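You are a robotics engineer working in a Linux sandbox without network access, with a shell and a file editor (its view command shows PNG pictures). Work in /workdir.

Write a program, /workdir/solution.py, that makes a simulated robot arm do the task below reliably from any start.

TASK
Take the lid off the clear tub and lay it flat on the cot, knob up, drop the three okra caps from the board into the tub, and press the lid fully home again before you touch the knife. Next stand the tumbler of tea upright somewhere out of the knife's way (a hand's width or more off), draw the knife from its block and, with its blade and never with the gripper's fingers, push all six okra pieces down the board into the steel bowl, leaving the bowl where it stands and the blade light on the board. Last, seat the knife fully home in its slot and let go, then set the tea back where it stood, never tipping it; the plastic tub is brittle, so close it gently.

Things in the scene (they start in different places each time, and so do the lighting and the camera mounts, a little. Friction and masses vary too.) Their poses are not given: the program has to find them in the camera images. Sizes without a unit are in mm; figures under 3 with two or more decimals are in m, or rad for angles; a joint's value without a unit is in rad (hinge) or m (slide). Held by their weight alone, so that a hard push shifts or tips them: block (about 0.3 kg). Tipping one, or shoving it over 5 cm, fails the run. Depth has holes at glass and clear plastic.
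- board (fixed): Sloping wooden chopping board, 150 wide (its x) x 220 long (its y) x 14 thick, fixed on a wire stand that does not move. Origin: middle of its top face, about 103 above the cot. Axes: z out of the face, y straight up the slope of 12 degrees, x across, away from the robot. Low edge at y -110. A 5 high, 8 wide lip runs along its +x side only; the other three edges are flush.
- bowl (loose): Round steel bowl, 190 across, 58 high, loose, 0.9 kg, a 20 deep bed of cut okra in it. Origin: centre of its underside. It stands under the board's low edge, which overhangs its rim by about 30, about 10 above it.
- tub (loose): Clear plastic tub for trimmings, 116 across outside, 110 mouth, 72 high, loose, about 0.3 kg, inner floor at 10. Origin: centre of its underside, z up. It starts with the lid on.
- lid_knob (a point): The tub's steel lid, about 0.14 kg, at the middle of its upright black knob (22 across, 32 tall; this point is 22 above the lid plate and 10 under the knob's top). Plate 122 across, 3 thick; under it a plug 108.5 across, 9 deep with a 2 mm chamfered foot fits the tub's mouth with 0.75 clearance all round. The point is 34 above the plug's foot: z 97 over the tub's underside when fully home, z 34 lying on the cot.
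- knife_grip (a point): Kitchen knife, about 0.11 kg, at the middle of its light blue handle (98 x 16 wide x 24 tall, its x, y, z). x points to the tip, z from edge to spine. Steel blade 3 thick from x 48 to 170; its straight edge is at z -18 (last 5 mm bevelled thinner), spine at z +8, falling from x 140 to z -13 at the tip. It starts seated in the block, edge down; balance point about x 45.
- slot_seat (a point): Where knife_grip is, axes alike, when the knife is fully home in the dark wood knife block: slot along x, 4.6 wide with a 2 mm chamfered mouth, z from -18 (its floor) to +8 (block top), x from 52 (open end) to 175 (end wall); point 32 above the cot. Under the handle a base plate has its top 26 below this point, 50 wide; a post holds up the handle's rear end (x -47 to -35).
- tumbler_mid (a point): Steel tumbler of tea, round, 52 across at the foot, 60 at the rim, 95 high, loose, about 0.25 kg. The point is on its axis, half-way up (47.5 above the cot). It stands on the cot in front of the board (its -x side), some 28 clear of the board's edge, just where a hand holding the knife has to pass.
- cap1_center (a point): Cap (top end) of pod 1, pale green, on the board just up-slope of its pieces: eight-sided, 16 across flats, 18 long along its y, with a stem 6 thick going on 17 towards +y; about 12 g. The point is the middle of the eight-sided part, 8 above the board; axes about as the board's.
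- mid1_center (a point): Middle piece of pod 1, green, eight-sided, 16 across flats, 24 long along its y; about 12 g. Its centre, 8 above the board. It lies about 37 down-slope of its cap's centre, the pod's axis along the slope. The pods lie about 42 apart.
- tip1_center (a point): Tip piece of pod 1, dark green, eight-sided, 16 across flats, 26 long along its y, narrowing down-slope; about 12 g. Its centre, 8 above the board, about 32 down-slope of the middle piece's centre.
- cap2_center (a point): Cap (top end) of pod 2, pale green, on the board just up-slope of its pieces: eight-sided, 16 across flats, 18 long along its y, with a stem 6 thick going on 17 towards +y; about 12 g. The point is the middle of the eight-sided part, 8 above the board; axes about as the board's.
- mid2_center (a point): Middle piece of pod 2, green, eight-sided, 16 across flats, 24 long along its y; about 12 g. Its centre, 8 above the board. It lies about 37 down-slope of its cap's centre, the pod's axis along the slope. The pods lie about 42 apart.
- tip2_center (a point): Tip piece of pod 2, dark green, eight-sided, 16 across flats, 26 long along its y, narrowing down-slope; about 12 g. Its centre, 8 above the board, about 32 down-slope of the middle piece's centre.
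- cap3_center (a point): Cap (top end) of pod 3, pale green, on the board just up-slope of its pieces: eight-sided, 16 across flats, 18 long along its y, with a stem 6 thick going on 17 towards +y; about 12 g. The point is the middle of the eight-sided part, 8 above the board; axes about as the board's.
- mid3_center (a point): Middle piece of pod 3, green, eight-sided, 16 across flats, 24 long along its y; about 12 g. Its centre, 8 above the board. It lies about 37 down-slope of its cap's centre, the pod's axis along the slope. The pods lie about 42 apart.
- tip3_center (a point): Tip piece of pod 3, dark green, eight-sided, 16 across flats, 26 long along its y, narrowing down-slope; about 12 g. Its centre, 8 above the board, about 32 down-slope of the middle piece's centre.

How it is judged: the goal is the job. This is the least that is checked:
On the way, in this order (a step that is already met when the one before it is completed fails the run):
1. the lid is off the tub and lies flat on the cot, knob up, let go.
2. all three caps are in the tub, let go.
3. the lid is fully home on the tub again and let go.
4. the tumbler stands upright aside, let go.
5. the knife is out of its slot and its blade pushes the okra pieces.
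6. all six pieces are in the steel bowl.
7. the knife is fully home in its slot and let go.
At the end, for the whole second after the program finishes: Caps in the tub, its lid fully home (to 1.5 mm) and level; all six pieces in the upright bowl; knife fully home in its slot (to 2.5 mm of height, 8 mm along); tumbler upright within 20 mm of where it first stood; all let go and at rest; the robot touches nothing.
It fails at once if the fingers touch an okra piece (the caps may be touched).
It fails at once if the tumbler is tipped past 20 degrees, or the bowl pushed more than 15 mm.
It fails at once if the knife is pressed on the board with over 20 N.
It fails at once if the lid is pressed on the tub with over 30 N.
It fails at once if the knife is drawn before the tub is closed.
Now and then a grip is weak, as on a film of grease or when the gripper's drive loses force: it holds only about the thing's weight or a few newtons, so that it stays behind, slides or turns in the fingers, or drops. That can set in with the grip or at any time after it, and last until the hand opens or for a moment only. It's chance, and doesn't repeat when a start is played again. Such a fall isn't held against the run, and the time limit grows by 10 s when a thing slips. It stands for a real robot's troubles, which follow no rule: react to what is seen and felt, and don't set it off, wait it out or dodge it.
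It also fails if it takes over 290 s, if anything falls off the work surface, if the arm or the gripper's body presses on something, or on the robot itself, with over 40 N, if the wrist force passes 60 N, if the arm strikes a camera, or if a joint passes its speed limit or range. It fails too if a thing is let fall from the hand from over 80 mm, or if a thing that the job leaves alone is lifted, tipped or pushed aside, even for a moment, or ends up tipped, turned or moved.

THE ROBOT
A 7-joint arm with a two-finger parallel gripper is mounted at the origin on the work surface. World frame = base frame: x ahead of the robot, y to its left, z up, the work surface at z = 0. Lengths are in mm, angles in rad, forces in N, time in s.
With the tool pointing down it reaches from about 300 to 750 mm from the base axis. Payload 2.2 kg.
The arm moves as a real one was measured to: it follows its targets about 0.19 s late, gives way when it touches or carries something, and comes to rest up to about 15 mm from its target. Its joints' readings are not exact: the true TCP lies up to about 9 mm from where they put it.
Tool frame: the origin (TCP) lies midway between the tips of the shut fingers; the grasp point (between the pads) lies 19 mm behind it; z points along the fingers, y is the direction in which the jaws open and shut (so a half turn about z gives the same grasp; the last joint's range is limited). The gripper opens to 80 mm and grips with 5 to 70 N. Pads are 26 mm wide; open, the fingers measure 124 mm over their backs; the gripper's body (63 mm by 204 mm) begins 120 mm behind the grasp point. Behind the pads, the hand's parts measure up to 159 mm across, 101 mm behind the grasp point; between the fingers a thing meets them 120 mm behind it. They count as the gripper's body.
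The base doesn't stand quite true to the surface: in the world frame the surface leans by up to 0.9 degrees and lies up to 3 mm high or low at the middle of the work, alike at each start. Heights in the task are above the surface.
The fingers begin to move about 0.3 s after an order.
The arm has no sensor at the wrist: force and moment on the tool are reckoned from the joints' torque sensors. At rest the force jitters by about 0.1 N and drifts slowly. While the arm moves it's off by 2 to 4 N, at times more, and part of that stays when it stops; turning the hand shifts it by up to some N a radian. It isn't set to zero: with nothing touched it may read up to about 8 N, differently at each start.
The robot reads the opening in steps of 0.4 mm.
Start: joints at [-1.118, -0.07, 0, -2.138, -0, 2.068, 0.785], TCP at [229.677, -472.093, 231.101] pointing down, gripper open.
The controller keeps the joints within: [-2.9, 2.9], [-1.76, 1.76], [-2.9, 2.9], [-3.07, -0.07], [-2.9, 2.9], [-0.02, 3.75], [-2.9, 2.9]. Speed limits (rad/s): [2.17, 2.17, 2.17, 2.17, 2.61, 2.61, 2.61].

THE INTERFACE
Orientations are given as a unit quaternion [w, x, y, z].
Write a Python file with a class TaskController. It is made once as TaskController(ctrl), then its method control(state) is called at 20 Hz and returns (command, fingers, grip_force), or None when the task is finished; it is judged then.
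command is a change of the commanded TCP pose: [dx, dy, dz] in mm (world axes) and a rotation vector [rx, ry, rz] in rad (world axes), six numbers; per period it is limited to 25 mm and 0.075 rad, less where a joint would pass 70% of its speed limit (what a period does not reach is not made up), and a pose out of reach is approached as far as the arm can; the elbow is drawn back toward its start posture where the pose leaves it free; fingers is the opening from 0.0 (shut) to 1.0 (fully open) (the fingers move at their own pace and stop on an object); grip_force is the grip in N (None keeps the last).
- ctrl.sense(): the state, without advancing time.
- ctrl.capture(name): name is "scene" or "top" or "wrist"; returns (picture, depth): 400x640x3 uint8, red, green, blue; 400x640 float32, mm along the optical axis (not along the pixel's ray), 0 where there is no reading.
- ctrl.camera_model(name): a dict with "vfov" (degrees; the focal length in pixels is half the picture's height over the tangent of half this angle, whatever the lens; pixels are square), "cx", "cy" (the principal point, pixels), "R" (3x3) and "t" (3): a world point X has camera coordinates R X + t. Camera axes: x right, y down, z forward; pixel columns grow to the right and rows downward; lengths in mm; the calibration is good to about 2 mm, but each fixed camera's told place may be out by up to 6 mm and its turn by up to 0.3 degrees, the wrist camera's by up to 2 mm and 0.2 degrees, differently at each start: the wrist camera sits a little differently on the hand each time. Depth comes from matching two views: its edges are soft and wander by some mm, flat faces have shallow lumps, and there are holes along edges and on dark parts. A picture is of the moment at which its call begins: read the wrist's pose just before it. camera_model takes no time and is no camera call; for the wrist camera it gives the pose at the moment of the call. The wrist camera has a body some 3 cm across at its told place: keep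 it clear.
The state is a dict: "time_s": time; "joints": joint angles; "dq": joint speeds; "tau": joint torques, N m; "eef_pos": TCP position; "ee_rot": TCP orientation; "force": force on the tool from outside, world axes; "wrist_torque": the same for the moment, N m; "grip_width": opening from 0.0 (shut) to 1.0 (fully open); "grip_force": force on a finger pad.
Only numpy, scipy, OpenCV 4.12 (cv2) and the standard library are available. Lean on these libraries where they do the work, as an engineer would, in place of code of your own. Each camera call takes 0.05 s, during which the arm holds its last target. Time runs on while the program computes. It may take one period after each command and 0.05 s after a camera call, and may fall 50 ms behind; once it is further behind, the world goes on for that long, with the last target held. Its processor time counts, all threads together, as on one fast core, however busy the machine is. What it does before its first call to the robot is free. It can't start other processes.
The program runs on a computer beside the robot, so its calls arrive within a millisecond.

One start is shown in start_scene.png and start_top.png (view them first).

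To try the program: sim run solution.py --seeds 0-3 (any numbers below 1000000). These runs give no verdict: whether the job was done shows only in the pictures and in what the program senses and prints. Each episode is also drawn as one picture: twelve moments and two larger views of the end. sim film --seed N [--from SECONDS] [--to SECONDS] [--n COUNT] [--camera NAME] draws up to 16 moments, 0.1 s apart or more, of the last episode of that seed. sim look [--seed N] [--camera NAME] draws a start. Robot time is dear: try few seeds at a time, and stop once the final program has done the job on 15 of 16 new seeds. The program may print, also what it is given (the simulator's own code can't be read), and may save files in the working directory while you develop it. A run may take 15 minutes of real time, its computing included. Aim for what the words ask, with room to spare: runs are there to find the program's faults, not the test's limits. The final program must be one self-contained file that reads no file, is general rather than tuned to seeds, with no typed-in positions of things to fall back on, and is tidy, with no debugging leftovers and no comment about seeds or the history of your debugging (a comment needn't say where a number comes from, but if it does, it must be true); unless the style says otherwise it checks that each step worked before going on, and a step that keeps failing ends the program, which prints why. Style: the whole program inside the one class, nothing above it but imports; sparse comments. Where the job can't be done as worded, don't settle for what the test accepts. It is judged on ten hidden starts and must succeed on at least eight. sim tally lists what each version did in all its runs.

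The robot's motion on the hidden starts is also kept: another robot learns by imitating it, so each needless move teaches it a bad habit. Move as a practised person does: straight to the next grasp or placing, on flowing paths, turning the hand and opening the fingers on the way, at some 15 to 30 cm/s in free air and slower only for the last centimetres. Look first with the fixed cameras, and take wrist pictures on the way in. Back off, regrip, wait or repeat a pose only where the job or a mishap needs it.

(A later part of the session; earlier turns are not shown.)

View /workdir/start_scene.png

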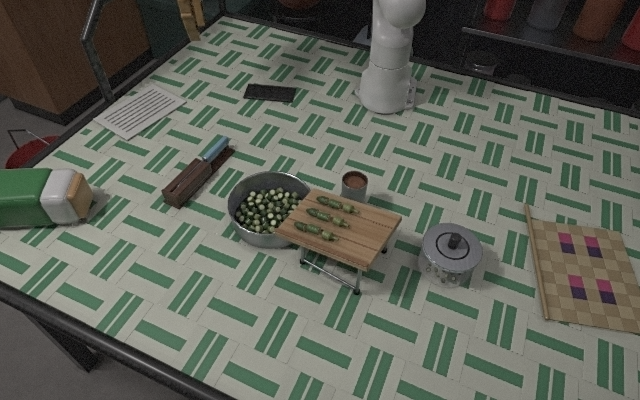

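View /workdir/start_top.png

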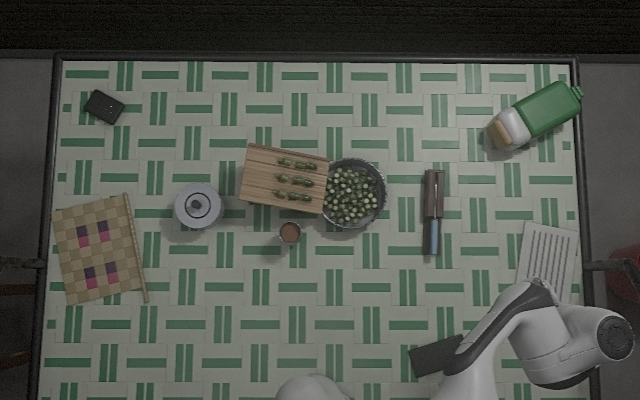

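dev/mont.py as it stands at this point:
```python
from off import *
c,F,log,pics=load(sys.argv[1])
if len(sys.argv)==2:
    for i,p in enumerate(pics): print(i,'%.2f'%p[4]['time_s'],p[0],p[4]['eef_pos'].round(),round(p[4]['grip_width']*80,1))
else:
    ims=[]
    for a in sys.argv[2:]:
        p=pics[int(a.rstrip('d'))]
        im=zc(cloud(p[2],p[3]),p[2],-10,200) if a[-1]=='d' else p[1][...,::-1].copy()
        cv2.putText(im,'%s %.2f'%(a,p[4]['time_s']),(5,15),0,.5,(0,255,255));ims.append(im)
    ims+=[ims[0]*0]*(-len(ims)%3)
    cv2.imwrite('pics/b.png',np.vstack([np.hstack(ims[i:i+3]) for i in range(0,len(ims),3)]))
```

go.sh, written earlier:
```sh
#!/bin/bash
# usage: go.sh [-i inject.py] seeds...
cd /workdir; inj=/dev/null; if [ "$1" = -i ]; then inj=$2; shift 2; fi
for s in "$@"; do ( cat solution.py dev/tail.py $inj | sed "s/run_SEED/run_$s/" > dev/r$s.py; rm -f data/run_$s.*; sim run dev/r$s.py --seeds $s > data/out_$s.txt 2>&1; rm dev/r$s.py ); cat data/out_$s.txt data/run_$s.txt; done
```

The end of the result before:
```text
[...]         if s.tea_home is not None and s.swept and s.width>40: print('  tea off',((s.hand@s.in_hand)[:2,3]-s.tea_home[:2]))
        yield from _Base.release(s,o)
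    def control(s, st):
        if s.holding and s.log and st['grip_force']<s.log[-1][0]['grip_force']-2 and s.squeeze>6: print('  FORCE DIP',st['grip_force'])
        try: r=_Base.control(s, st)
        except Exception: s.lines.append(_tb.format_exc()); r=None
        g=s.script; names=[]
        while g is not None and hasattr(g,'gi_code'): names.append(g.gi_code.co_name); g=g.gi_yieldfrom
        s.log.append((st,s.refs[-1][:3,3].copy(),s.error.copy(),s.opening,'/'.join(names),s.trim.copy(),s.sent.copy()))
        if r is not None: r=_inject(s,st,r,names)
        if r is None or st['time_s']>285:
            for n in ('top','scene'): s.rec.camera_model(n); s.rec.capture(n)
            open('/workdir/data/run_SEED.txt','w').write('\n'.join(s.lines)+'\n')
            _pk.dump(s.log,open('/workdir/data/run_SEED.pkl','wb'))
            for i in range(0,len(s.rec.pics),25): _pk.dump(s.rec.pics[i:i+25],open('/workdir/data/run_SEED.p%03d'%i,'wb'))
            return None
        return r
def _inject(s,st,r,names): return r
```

```bash
cd /workdir && dev/go.sh 123 11 12 13; sim tally | tail -15
```

```text
seed 123: ran (71.39 s, 0.29 s of it while the program computed)
  peaks (forces smoothed over 0.04 s; joint_speed as a share of its limit): {'wrist_N': 5.23, 'joint_speed': 0.48}
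seed 123 drawn, picture: /workdir/pics/film_60_123.png
1 run
5.70   grasp 18.84 [-0.155  0.217  3.231]
8.60   press left -0.68 err [ 0.77 -0.15] F [-3.483 -0.795  8.446]
12.35   grasp 13.26 [-0.856 -0.129 -0.54 ]
19.25   grasp 13.26 [-1.147 -1.112 -0.006]
26.30   grasp 13.26 [-1.    -0.132 -0.282]
32.55   grasp 18.84 [ 0.207  0.009 -0.706]
36.05   press left 0.19 err [0.136 0.277] F [-0.989  0.197  5.13 ]
36.05   lid [ 0.15  -0.291  0.215] 0.04
36.50   lid [ 0.042 -0.344  0.246] 0.12
40.45   grasp 56.16 [ 0.14  -0.662 -0.94 ]
43.90   press left 0.91 err [ 0.131 -0.902] F [-0.381 -0.084  6.275]
49.20   grasp 13.60 [-0.029 -0.282 -0.479]
59.23   press left 0.60 err [-0.142 -0.309] F [-1.627 -0.725  5.78 ]
59.77   knife [-2.325 -0.609 -0.007]
64.67   grasp 55.81 [ 1.387  0.136 -0.781]
68.33   press left -0.37 err [0.252 0.175] F [-0.458 -0.097  5.292]
68.33   tea off [-0.249 -0.176]
seed 11: ran (71.02 s, 0.17 s of it while the program computed)
  peaks (forces smoothed over 0.04 s; joint_speed as a share of its limit): {'wrist_N': 7.69, 'joint_speed': 0.44}
seed 11 drawn, picture: /workdir/pics/film_62_11.png
1 run
3.60   grasp 18.84 [-0.939 -0.288  0.078]
6.70   press left -0.96 err [ 0.283 -0.439] F [-2.048  1.845  4.258]
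11.15   grasp 11.86 [ 0.239 -0.393 -0.34 ]
18.60   grasp 11.86 [ 0.061 -0.055 -0.018]
26.05   grasp 11.86 [ 0.03  -0.199 -0.07 ]
27.70   FORCE DIP 4.49
27.75   FORCE DIP 1.07
32.50   grasp 17.09 [ 0.343 -1.284 -0.122]
36.10   press left -0.29 err [0.473 0.245] F [-1.366 -0.21   4.868]
36.10   lid [ 0.122 -0.398  0.032] 0.14
36.55   lid [ 0.076 -0.387  0.157] 0.04
40.90   grasp 55.11 [ 0.557 -0.253 -0.999]
44.50   press left -0.01 err [-0.143  0.315] F [-3.351  0.634  5.135]
49.55   grasp 13.26 [-0.063 -0.096 -0.302]
59.86   press left -0.71 err [-0.722 -0.788] F [-2.362  0.774  8.748]
60.41   knife [0.066 0.344 0.003]
64.81   grasp 55.11 [ 0.062 -1.5   -0.898]
68.06   press left 0.94 err [ 0.189 -0.052] F [-0.592  2.786  7.328]
68.06   tea off [-0.301  0.131]
seed 12: ran (69.59 s, 0.14 s of it while the program computed)
  peaks (forces smoothed over 0.04 s; joint_speed as a share of its limit): {'wrist_N': 6.03, 'joint_speed': 0.58}
seed 12 drawn, picture: /workdir/pics/film_61_12.png
1 run
5.65   grasp 18.84 [0.231 0.146 2.902]
8.70   press left -0.42 err [0.791 0.035] F [-1.594  0.693  4.458]
12.40   grasp 13.26 [-0.717 -0.031 -0.459]
18.65   grasp 13.26 [-0.993 -0.17  -0.129]
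24.90   grasp 13.26 [-1.652 -0.083 -0.284]
30.85   grasp 18.84 [ 0.434 -0.625 -0.37 ]
34.40   press left 0.01 err [-0.145  0.447] F [-1.383  0.169  5.331]
34.40   lid [ 0.482 -0.127  0.104] 0.07
34.85   lid [ 0.498 -0.06   0.136] 0.21
38.45   grasp 56.86 [ 0.085 -0.868 -0.992]
41.75   press left 0.33 err [-0.088 -0.68 ] F [-2.606  0.148  4.665]
47.05   grasp 13.60 [-0.077 -0.169 -0.236]
57.65   press left 1.04 err [-0.281 -0.411] F [-1.163  0.097  6.085]
58.20   knife [-3.502 -0.712 -0.008]
63.25   grasp 56.86 [ 0.692  0.125 -0.905]
66.60   press left -0.32 err [-0.651 -0.581] F [-1.926  0.05   4.526]
66.60   tea off [0.595 0.603]
seed 13: ran (69.92 s, 0.27 s of it while the program computed)
  peaks (forces smoothed over 0.04 s; joint_speed as a share of its limit): {'wrist_N': 7.81, 'joint_speed': 0.37}
seed 13 drawn, picture: /workdir/pics/film_63_13.png
1 run
3.50   grasp 18.84 [-0.031 -0.379  0.075]
6.55   press left -0.70 err [ 0.203 -0.762] F [-1.031  1.271  5.221]
10.75   grasp 13.26 [ 0.016 -0.172 -0.263]
18.70   grasp 13.26 [ 0.065 -0.578 -0.251]
26.65   grasp 13.26 [ 0.368 -0.141 -0.133]
33.20   grasp 18.84 [ 0.057 -0.244 -0.823]
36.50   press left -0.01 err [ 0.199 -0.236] F [-2.091  2.461 15.066]
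36.50   lid [-0.3   -0.263  0.124] 0.04
36.95   lid [-0.068  0.036  0.175] 0.01
41.20   grasp 56.86 [ 0.832 -0.361 -1.102]
44.50   press left 0.17 err [-0.081  0.417] F [-2.63  -1.501  4.857]
48.90   grasp 13.60 [ 0.33   0.068 -0.723]
59.06   press left -1.11 err [ 0.069 -0.3  ] F [-1.635  0.235  7.507]
59.61   knife [-1.751  0.199  0.001]
63.61   grasp 56.86 [ 0.422  0.106 -0.901]
66.86   press left 0.95 err [-0.564 -0.868] F [-2.413  0.883  4.226]
66.86   tea off [0.572 0.967]
versions 1-16: 22 runs
version 17, dev/r8.py: 1 runs, on seeds 8; peak wrist force 5 N, highest fall 122 mm, largest shift of a thing to be left alone 0 mm
version 18, dev/r9.py: 1 runs, on seeds 9; peak wrist force 3 N, highest fall 10 mm, largest shift of a thing to be left alone 0 mm
version 19, dev/r6.py: 1 runs, on seeds 6; peak wrist force 9 N, highest fall 94 mm, largest shift of a thing to be left alone 1 mm
version 20, dev/r10.py: 1 runs, on seeds 10; peak wrist force 8 N, highest fall 72 mm, largest shift of a thing to be left alone 1 mm
version 21, dev/r9.py: 1 runs, on seeds 9; peak wrist force 7 N, highest fall 28 mm, largest shift of a thing to be left alone 1 mm
version 22, dev/r10.py: 1 runs, on seeds 10; peak wrist force 8 N, highest fall 25 mm, largest shift of a thing to be left alone 150 mm
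version 23, dev/r9.py: 1 runs, on seeds 9; peak wrist force 12 N, highest fall 101 mm, largest shift of a thing to be left alone 176 mm
version 24, dev/s.py: 30 runs, on seeds 100-129; peak wrist force 0 N, highest fall 0 mm, largest shift of a thing to be left alone 0 mm
version 25, dev/r13.py: 1 runs, on seeds 13; peak wrist force 8 N, highest fall 22 mm, largest shift of a thing to be left alone 0 mm
version 26, dev/r123.py: 1 runs, on seeds 123; peak wrist force 5 N, highest fall 27 mm, largest shift of a thing to be left alone 1 mm
version 27, dev/r12.py: 1 runs, on seeds 12; peak wrist force 6 N, highest fall 31 mm, largest shift of a thing to be left alone 1 mm
version 28, dev/r11.py: 1 runs, on seeds 11; peak wrist force 8 N, highest fall 25 mm, largest shift of a thing to be left alone 2 mm
The program as it stands hasn't run.
```

```bash
cd /workdir && ls -t pics | head -20; cat dev/pl.py; python3 dev/pl.py 123 0 9; python3 dev/mont.py 123 | head -12
```

View /workdir/pics/a.png

```text
film_62_11.png
film_61_12.png
film_60_123.png
film_63_13.png
part_0_9.png
b.png
film_28_9.png
film_29_10.png
film_27_9.png
film_26_10.png
c.png
film_25_6.png
film_24_9.png
film_23_8.png
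film_22_6.png
a.png
film_21_2.png
film_19_5.png
film_20_1.png
film_18_4.png
from off import *
log=pickle.load(open(f'data/run_{sys.argv[1]}.pkl','rb'))
a,b=(float(sys.argv[2]),float(sys.argv[3])) if len(sys.argv)>2 else (0,999)
log=[l for l in log if a<=l[0]['time_s']<=b]
t=np.array([l[0]['time_s'] for l in log]);p=np.array([l[0]['eef_pos'] for l in log]);E=np.array([l[2] for l in log])
plot(t,[('z',np.c_[p[:,2],[l[1][2] for l in log]]),('speed',np.linalg.norm(np.gradient(p,t,axis=0),axis=1)),('err',np.clip(E[:,:3],-8,8)),('rot err',np.clip(np.degrees(E[:,3:]),-2,2)),('force',[l[0]['force'] for l in log]),('grip',[[l[0]['grip_width']*80,l[3],l[0]['grip_force']] for l in log])],'pics/a.png',H=240)
last=None
for l in log:
    n='/'.join(x for x in l[4].split('/')[1:] if x not in('tick','step_to','wait'))
    if n!=last: print('%.2f %s'%(l[0]['time_s'],n),end='; ');last=n
0.00 open_tub/take_lid/reach; 4.50 open_tub/take_lid/reach/glide; 4.55 open_tub/take_lid/pick/arrive; 4.95 open_tub/take_lid/pick/grasp/grasp; 5.70 open_tub/take_lid/pick; 6.00 open_tub/park_lid/reach; 7.85 open_tub/park_lid/reach/glide; 7.90 open_tub/park_lid/press/press; 8.60 open_tub/park_lid/release/release; 9.00 open_tub/park_lid/glide; 0 0.00 job/survey/look [ 229. -471.  230.] 79.9
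1 0.05 job/survey/look [ 229. -471.  230.] 79.9
2 3.30 job/open_tub/take_lid/reach/look [474. 227. 171.] 46.0
3 3.55 job/open_tub/take_lid/reach/look [497. 289. 163.] 46.0
4 3.80 job/open_tub/take_lid/reach/look [512. 329. 142.] 46.0
5 5.70 job/open_tub/take_lid/pick/measure/look [518. 340.  82.] 18.8
6 6.75 job/open_tub/park_lid/reach/look [497. 283. 121.] 18.8
7 7.25 job/open_tub/park_lid/reach/look [469. 204.  97.] 18.8
8 7.60 job/open_tub/park_lid/reach/look [467. 198.  53.] 18.8
9 9.00 job/open_tub/park_lid/look [471. 199.  19.] 25.1
10 10.15 job/bin_cap/take_cap/reach/look [495. 162. 171.] 40.1
11 10.50 job/bin_cap/take_cap/reach/look [540.  86. 181.] 35.2
```

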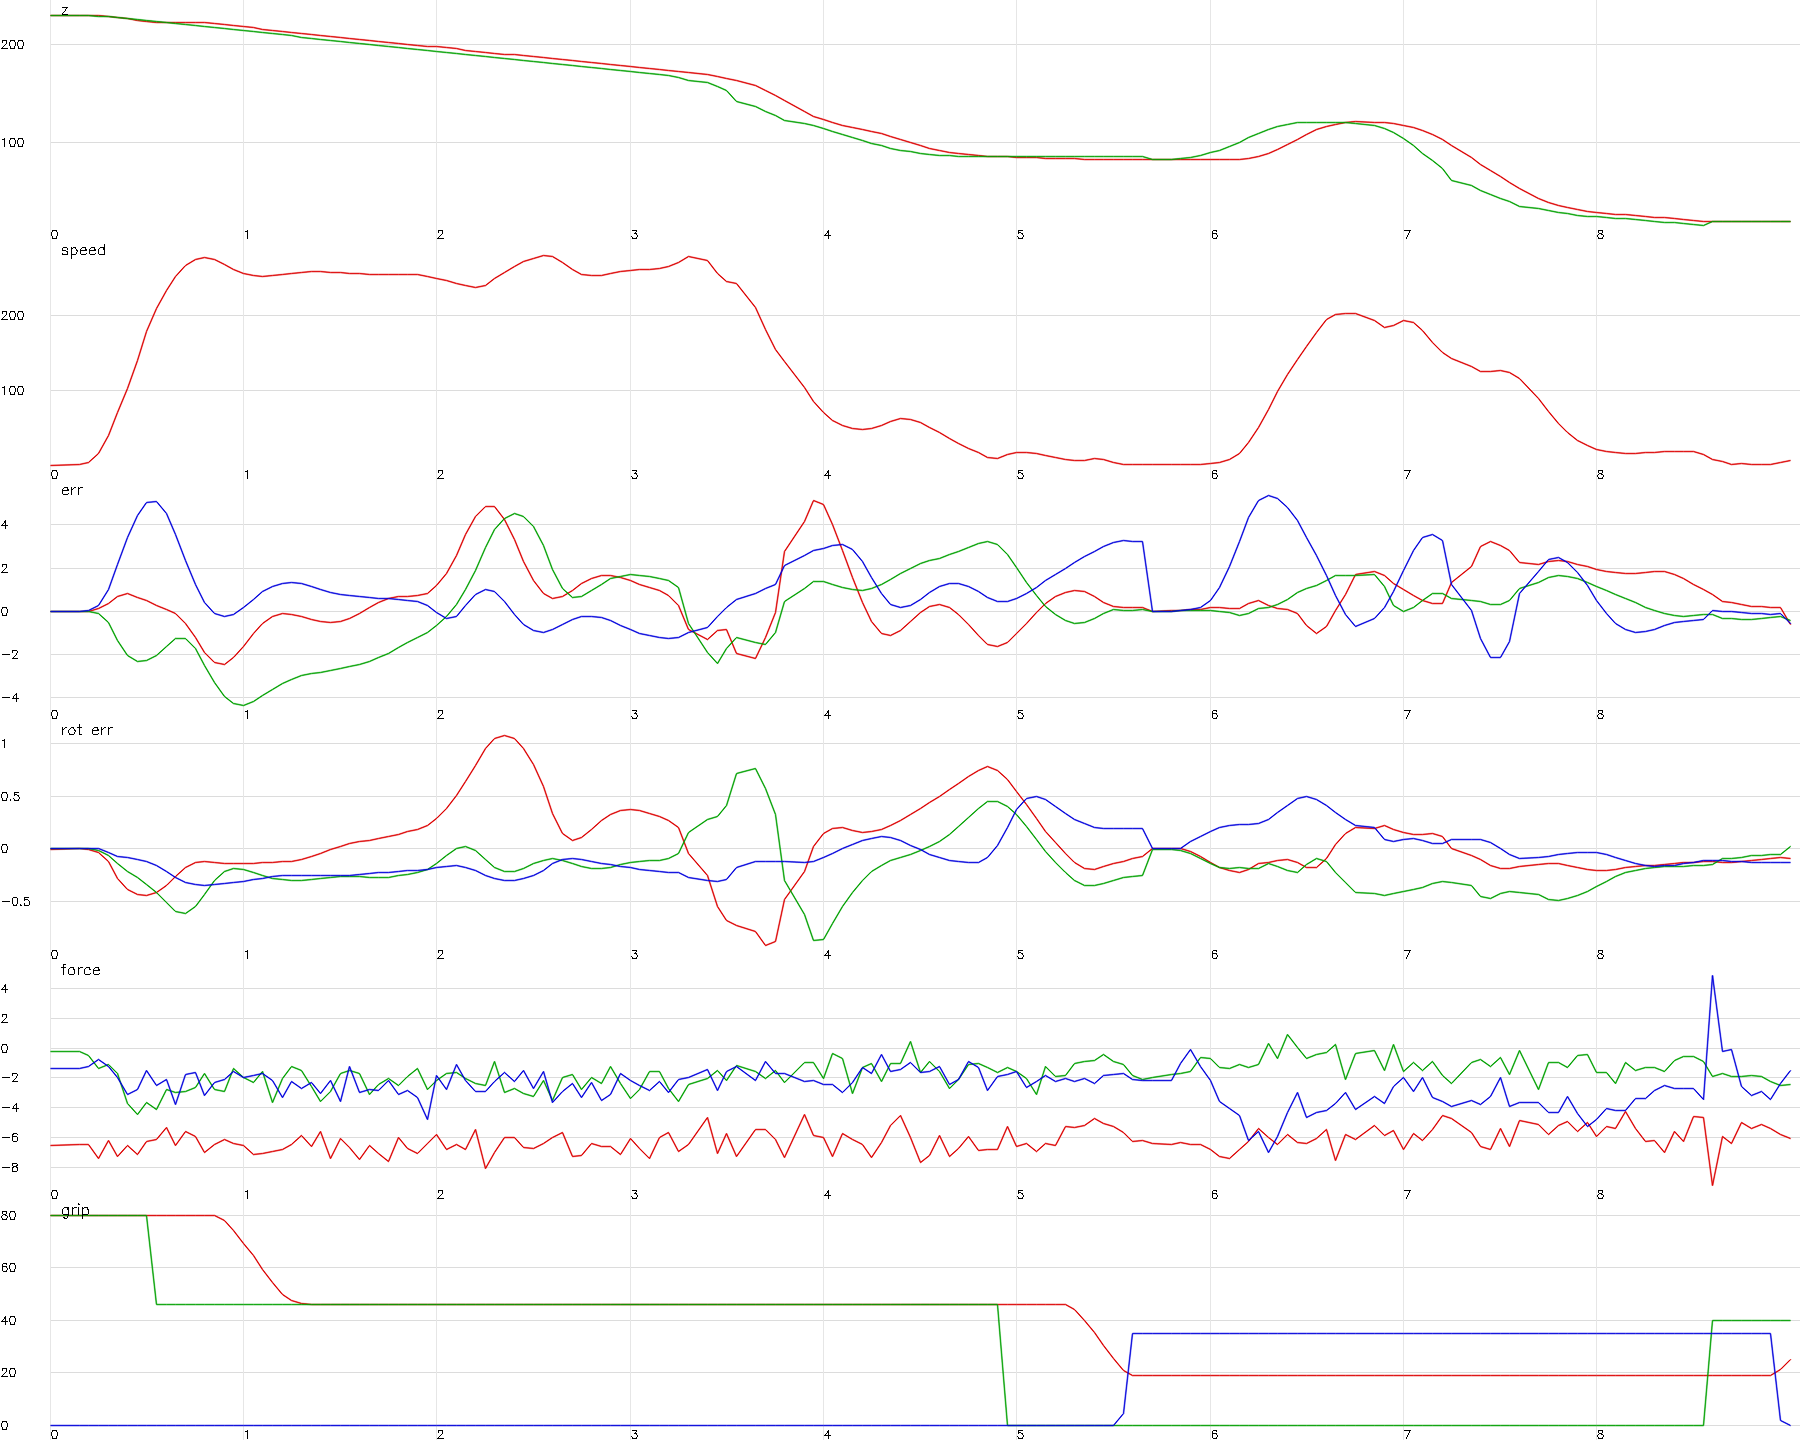

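View /workdir/pics/film_60_123.png

View /workdir/pics/film_28_9.png

```bash
cd /workdir && cat dev/skip.py dev/i_base.py; ls dev; cat data/out_9.txt data/run_9.txt data/out_10.txt data/run_10.txt
```

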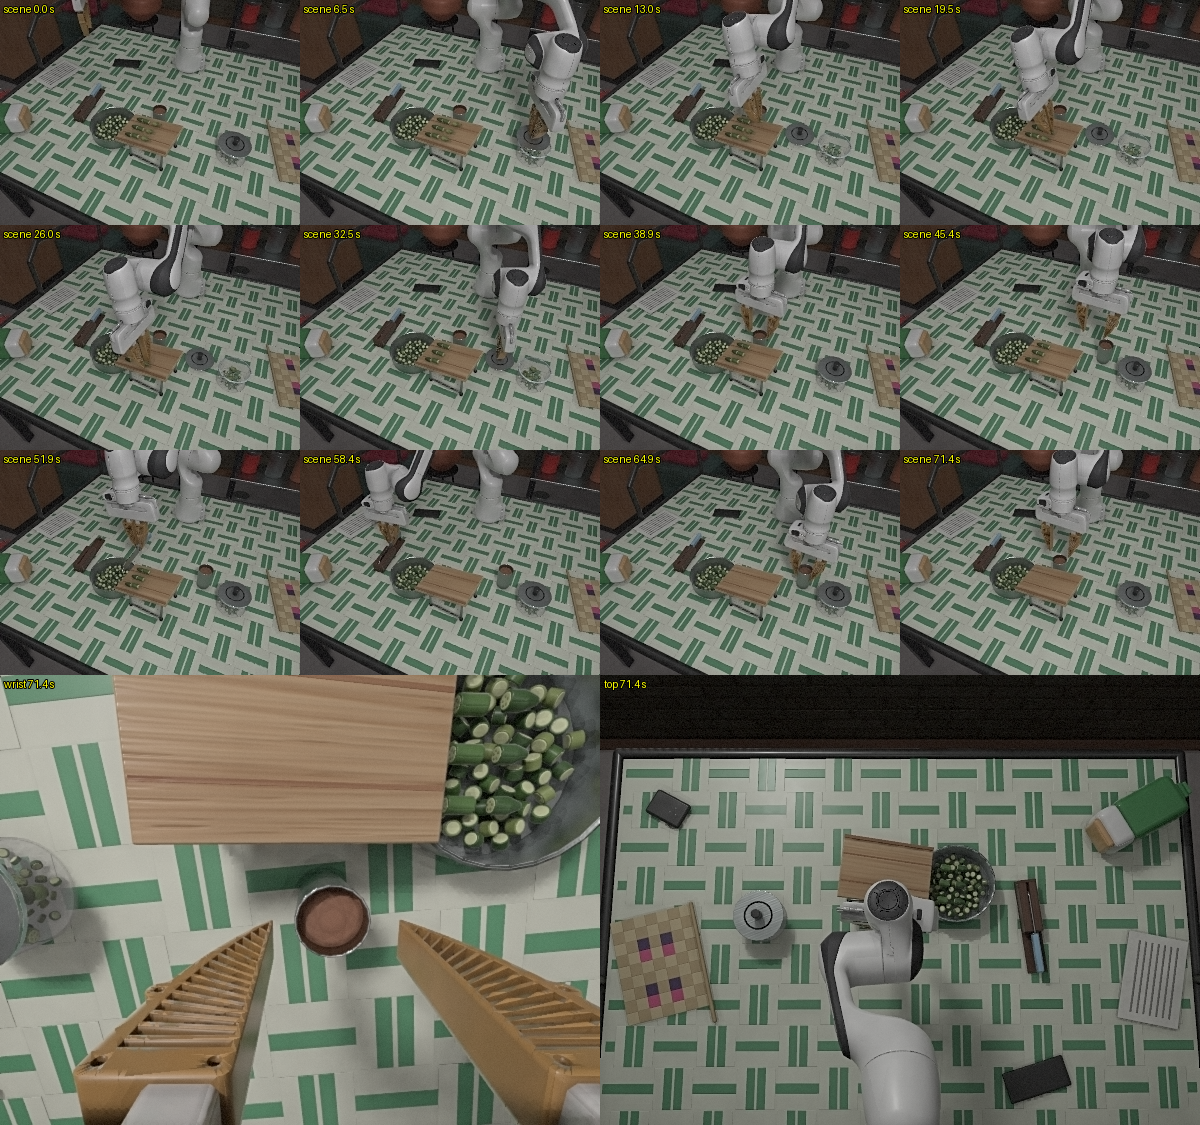

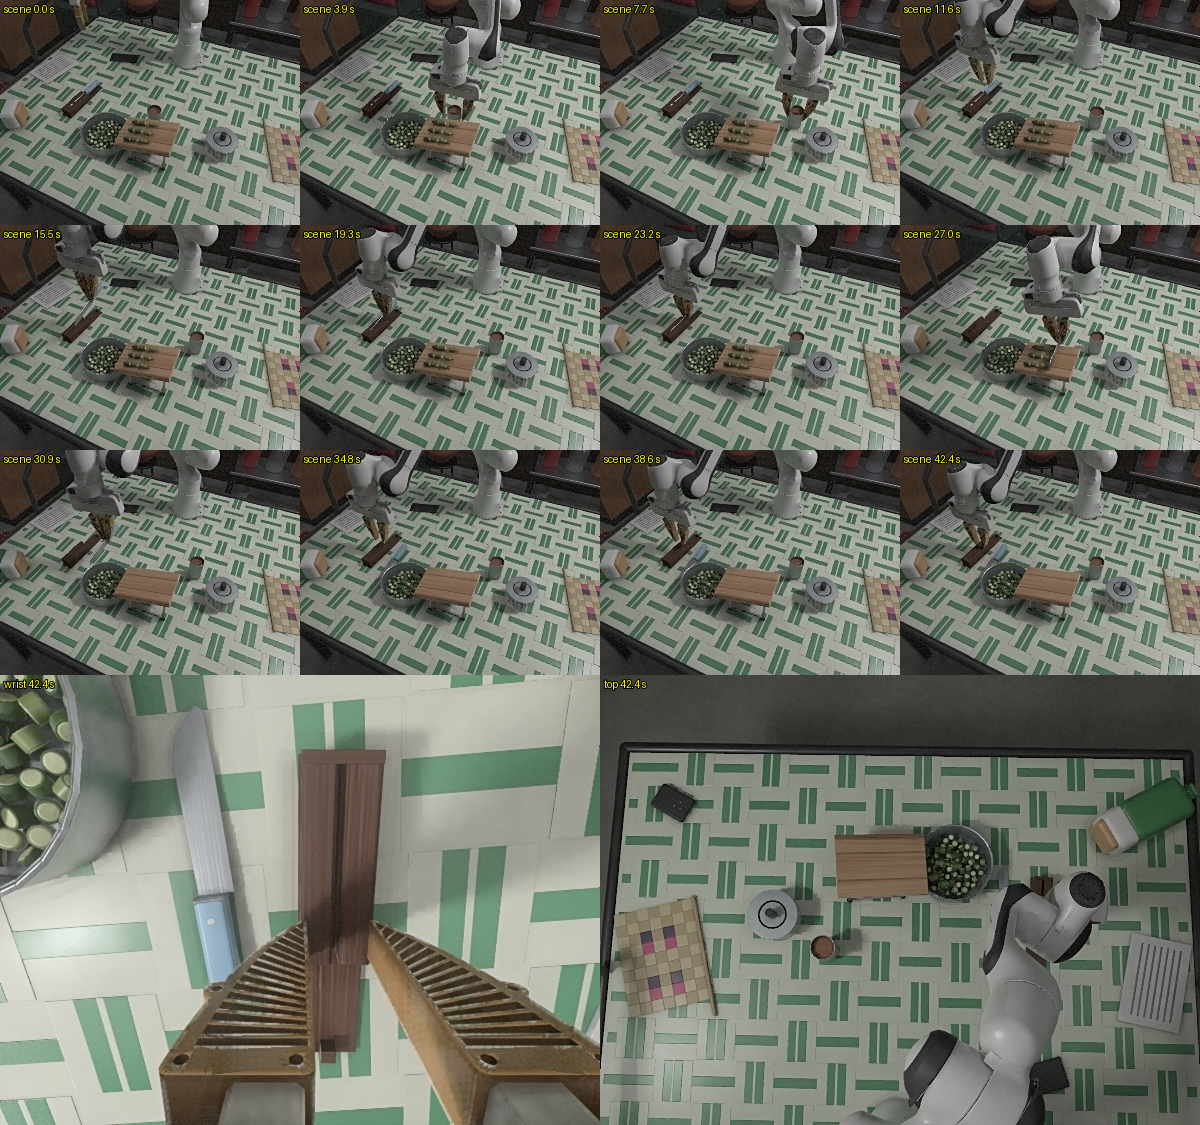

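```text
def _skip(s,again):
    s.home=s.lid; yield from ()
for _n in ('open_tub','bin_cap','close_tub','tea_back'): setattr(TaskController,_n,_skip)
def _w(f):
    def g(s,v):
        f(s,v); a=s.gap(s.FLIP@s.in_hand,np.eye(4))
        if abs(a[4])>.03 or abs(a[2]-11)>3: print('  held',a[[0,2,4]],s.hand[:3,3].round())
    return g
TaskController.see_held_knife=_w(_Base.see_held_knife)
def _inject(s,st,r,names):
    k=s.__dict__.setdefault('_k',{}); t=st['time_s']; p=st['eef_pos']
    for i,(stage,cond,mm,dur) in enumerate(PLAN):
        if i not in k and stage in names and s.holding and 'release' not in names and all(t>t0+1.5 for t0 in k.values()) and cond(s,p,np.linalg.norm(p[:2]-s.gripped[:2,3]),p[2]-s.gripped[2,3]):
            k[i]=t; print('INJECT',stage); break
    for i,t0 in k.items():
        if t0<=t<t0+PLAN[i][3]-.01 and r[1]==0: return r[0],PLAN[i][2]/80,r[2]
    return r
arm.py
explore.py
go.sh
grab.py
iA.py
iB.py
iC.py
i_base.py
i_cap.py
loop.py
mont.py
off.py
pl.py
s.py
skip.py
surv.py
tail.py
tune.py
u.py
v.py
v1.py
seed 9: ran (42.44 s, 0.14 s of it while the program computed)
  peaks (forces smoothed over 0.04 s; joint_speed as a share of its limit): {'wrist_N': 12.48, 'joint_speed': 0.31}
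seed 9 drawn, picture: /workdir/pics/film_28_9.png
1 run
4.55   grasp 56.86 [ 0.068  0.207 -0.223]
8.20   press left 0.44 err [0.451 0.381] F [-3.02  -0.039  4.162]
13.35   grasp 13.60 [ 0.101 -0.263 -0.453]
14.50 INJECT sweep
14.80   FORCE DIP 9.04
14.85 clear_board: the grip went weak; trying again
14.85   FORCE DIP 2.84
15.10   held [-30.567  11.705   0.216] [ 481. -276.  172.]
15.40   held [-30.483  12.199   0.221] [ 480. -273.  171.]
15.85   held [-29.966  11.875   0.22 ] [ 470. -317.  205.]
16.15   held [-29.928  11.613   0.216] [ 460. -343.  160.]
16.75   held [-29.974  11.693   0.215] [ 461. -346.  105.]
17.05   held [-29.893  11.827   0.217] [ 462. -346.   94.]
17.35   held [-30.446  12.05    0.219] [ 463. -346.   87.]
17.65   held [-30.002  11.87    0.218] [ 463. -346.   77.]
17.95   held [-29.995  11.054   0.208] [ 464. -346.   68.]
18.25   held [-30.363  12.442   0.219] [ 463. -346.   63.]
18.55   held [-30.456  10.921   0.198] [ 463. -346.   60.]
18.80   press left -2.55 err [ 0.031 -0.429] F [-1.651  2.529  4.278]
18.85   held [-30.356  10.133   0.179] [ 464. -346.   58.]
19.15   held [-30.09    9.511   0.157] [ 463. -346.   55.]
19.45   held [-30.281   9.413   0.123] [ 463. -346.   49.]
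19.75   held [-29.777   6.094   0.004] [ 462. -346.   34.]
20.05   held [-30.476   6.425   0.005] [ 462. -346.   33.]
20.35   held [-29.899   5.689  -0.007] [ 462. -346.   32.]
20.45   press left -0.61 err [-0.612 -0.944] F [-1.454  1.512  4.138]
20.95   knife [-0.727 -0.331 -0.005]
22.90   grasp 13.60 [ 0.42   0.014 -0.723]
30.67 INJECT seat_knife
30.97   FORCE DIP 8.82
31.02 clear_board: the grip went weak; trying again
31.02   FORCE DIP 2.45
31.47 clear_board: it slipped out of the fingers; trying again
33.92   knife [39.441 -5.188  0.022]
35.17 clear_board: the hand ran into something; trying again
36.87   knife [39.513 -6.631  0.009]
38.07 clear_board: the hand ran into something; trying again
39.77   knife [39.559 -6.183  0.027]
40.97 Stopped: clear_board keeps failing: the hand ran into something
seed 10: ran (45.78 s, 0.33 s of it while the program computed)
  peaks (forces smoothed over 0.04 s; joint_speed as a share of its limit): {'wrist_N': 7.76, 'joint_speed': 0.27}
seed 10 drawn, picture: /workdir/pics/film_29_10.png
1 run
4.65   grasp 56.51 [ 0.627  0.217 -0.313]
8.00   press left 0.22 err [-0.099  0.032] F [-1.986  1.547  4.675]
12.55   grasp 13.60 [ 0.33   0.167 -0.395]
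12.60   FORCE DIP 8.15
13.85   grasp 13.26 [-0.584  0.088  1.019]
14.35 INJECT clear_board
14.65   FORCE DIP 11.30
14.70 clear_board: the grip went weak; trying again
14.70   FORCE DIP 2.73
14.75   FORCE DIP 0.34
15.20 clear_board: it slipped out of the fingers; trying again
19.05   grasp 13.26 [-0.072 -0.212 -0.424]
21.35 INJECT sweep
21.65   FORCE DIP 11.43
21.70 clear_board: the grip went weak; trying again
21.70   FORCE DIP 3.00
21.75   FORCE DIP 0.66
22.00   FORCE DIP 28.68
22.05   FORCE DIP 24.23
22.55   held [-30.866  10.779   0.031] [523. 104. 170.]
23.15   held [-30.783  10.764   0.035] [473. 227. 171.]
23.45   held [-30.551  10.743   0.074] [452. 289. 172.]
24.15   held [-30.649  14.016   0.224] [432. 346.  92.]
24.60   held [-31.321  18.091   0.379] [433. 345.  75.]
24.90   held [-30.797  18.715   0.413] [434. 346.  81.]
25.20   held [-29.975  19.552   0.437] [442. 345.  93.]
25.50   held [-30.639  19.576   0.438] [445. 343.  94.]
25.80   held [-30.225  18.996   0.442] [444. 343.  88.]
26.10   held [-30.029  19.605   0.446] [446. 342.  82.]
26.40   held [-30.344  18.308   0.426] [446. 343.  81.]
26.70   held [-30.136  18.59    0.416] [446. 343.  78.]
26.80   press left -4.45 err [-3.484  1.027] F [-1.613  0.108  3.317]
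27.00   held [-30.867  17.704   0.383] [446. 344.  74.]
27.30   held [-31.358  17.86    0.375] [445. 344.  73.]
27.60   held [-31.203  14.101   0.261] [439. 344.  59.]
27.90   held [-31.474   9.364   0.093] [437. 344.  38.]
28.20   held [-31.121   7.4     0.022] [436. 344.  28.]
28.50   held [-31.079   6.914   0.013] [436. 345.  27.]
28.80   held [-31.535   7.223   0.005] [436. 345.  25.]
28.90   press left -0.28 err [-1.751  0.819] F [-0.989 -0.402  4.355]
29.40   knife [ 1.323 -1.122 -0.014]
31.30   grasp 13.26 [-0.034  0.448 -0.265]
42.77   press left 0.48 err [-0.3    0.369] F [-3.117 -0.947  8.445]
43.32   knife [ 0.837 -1.01  -0.014]
```

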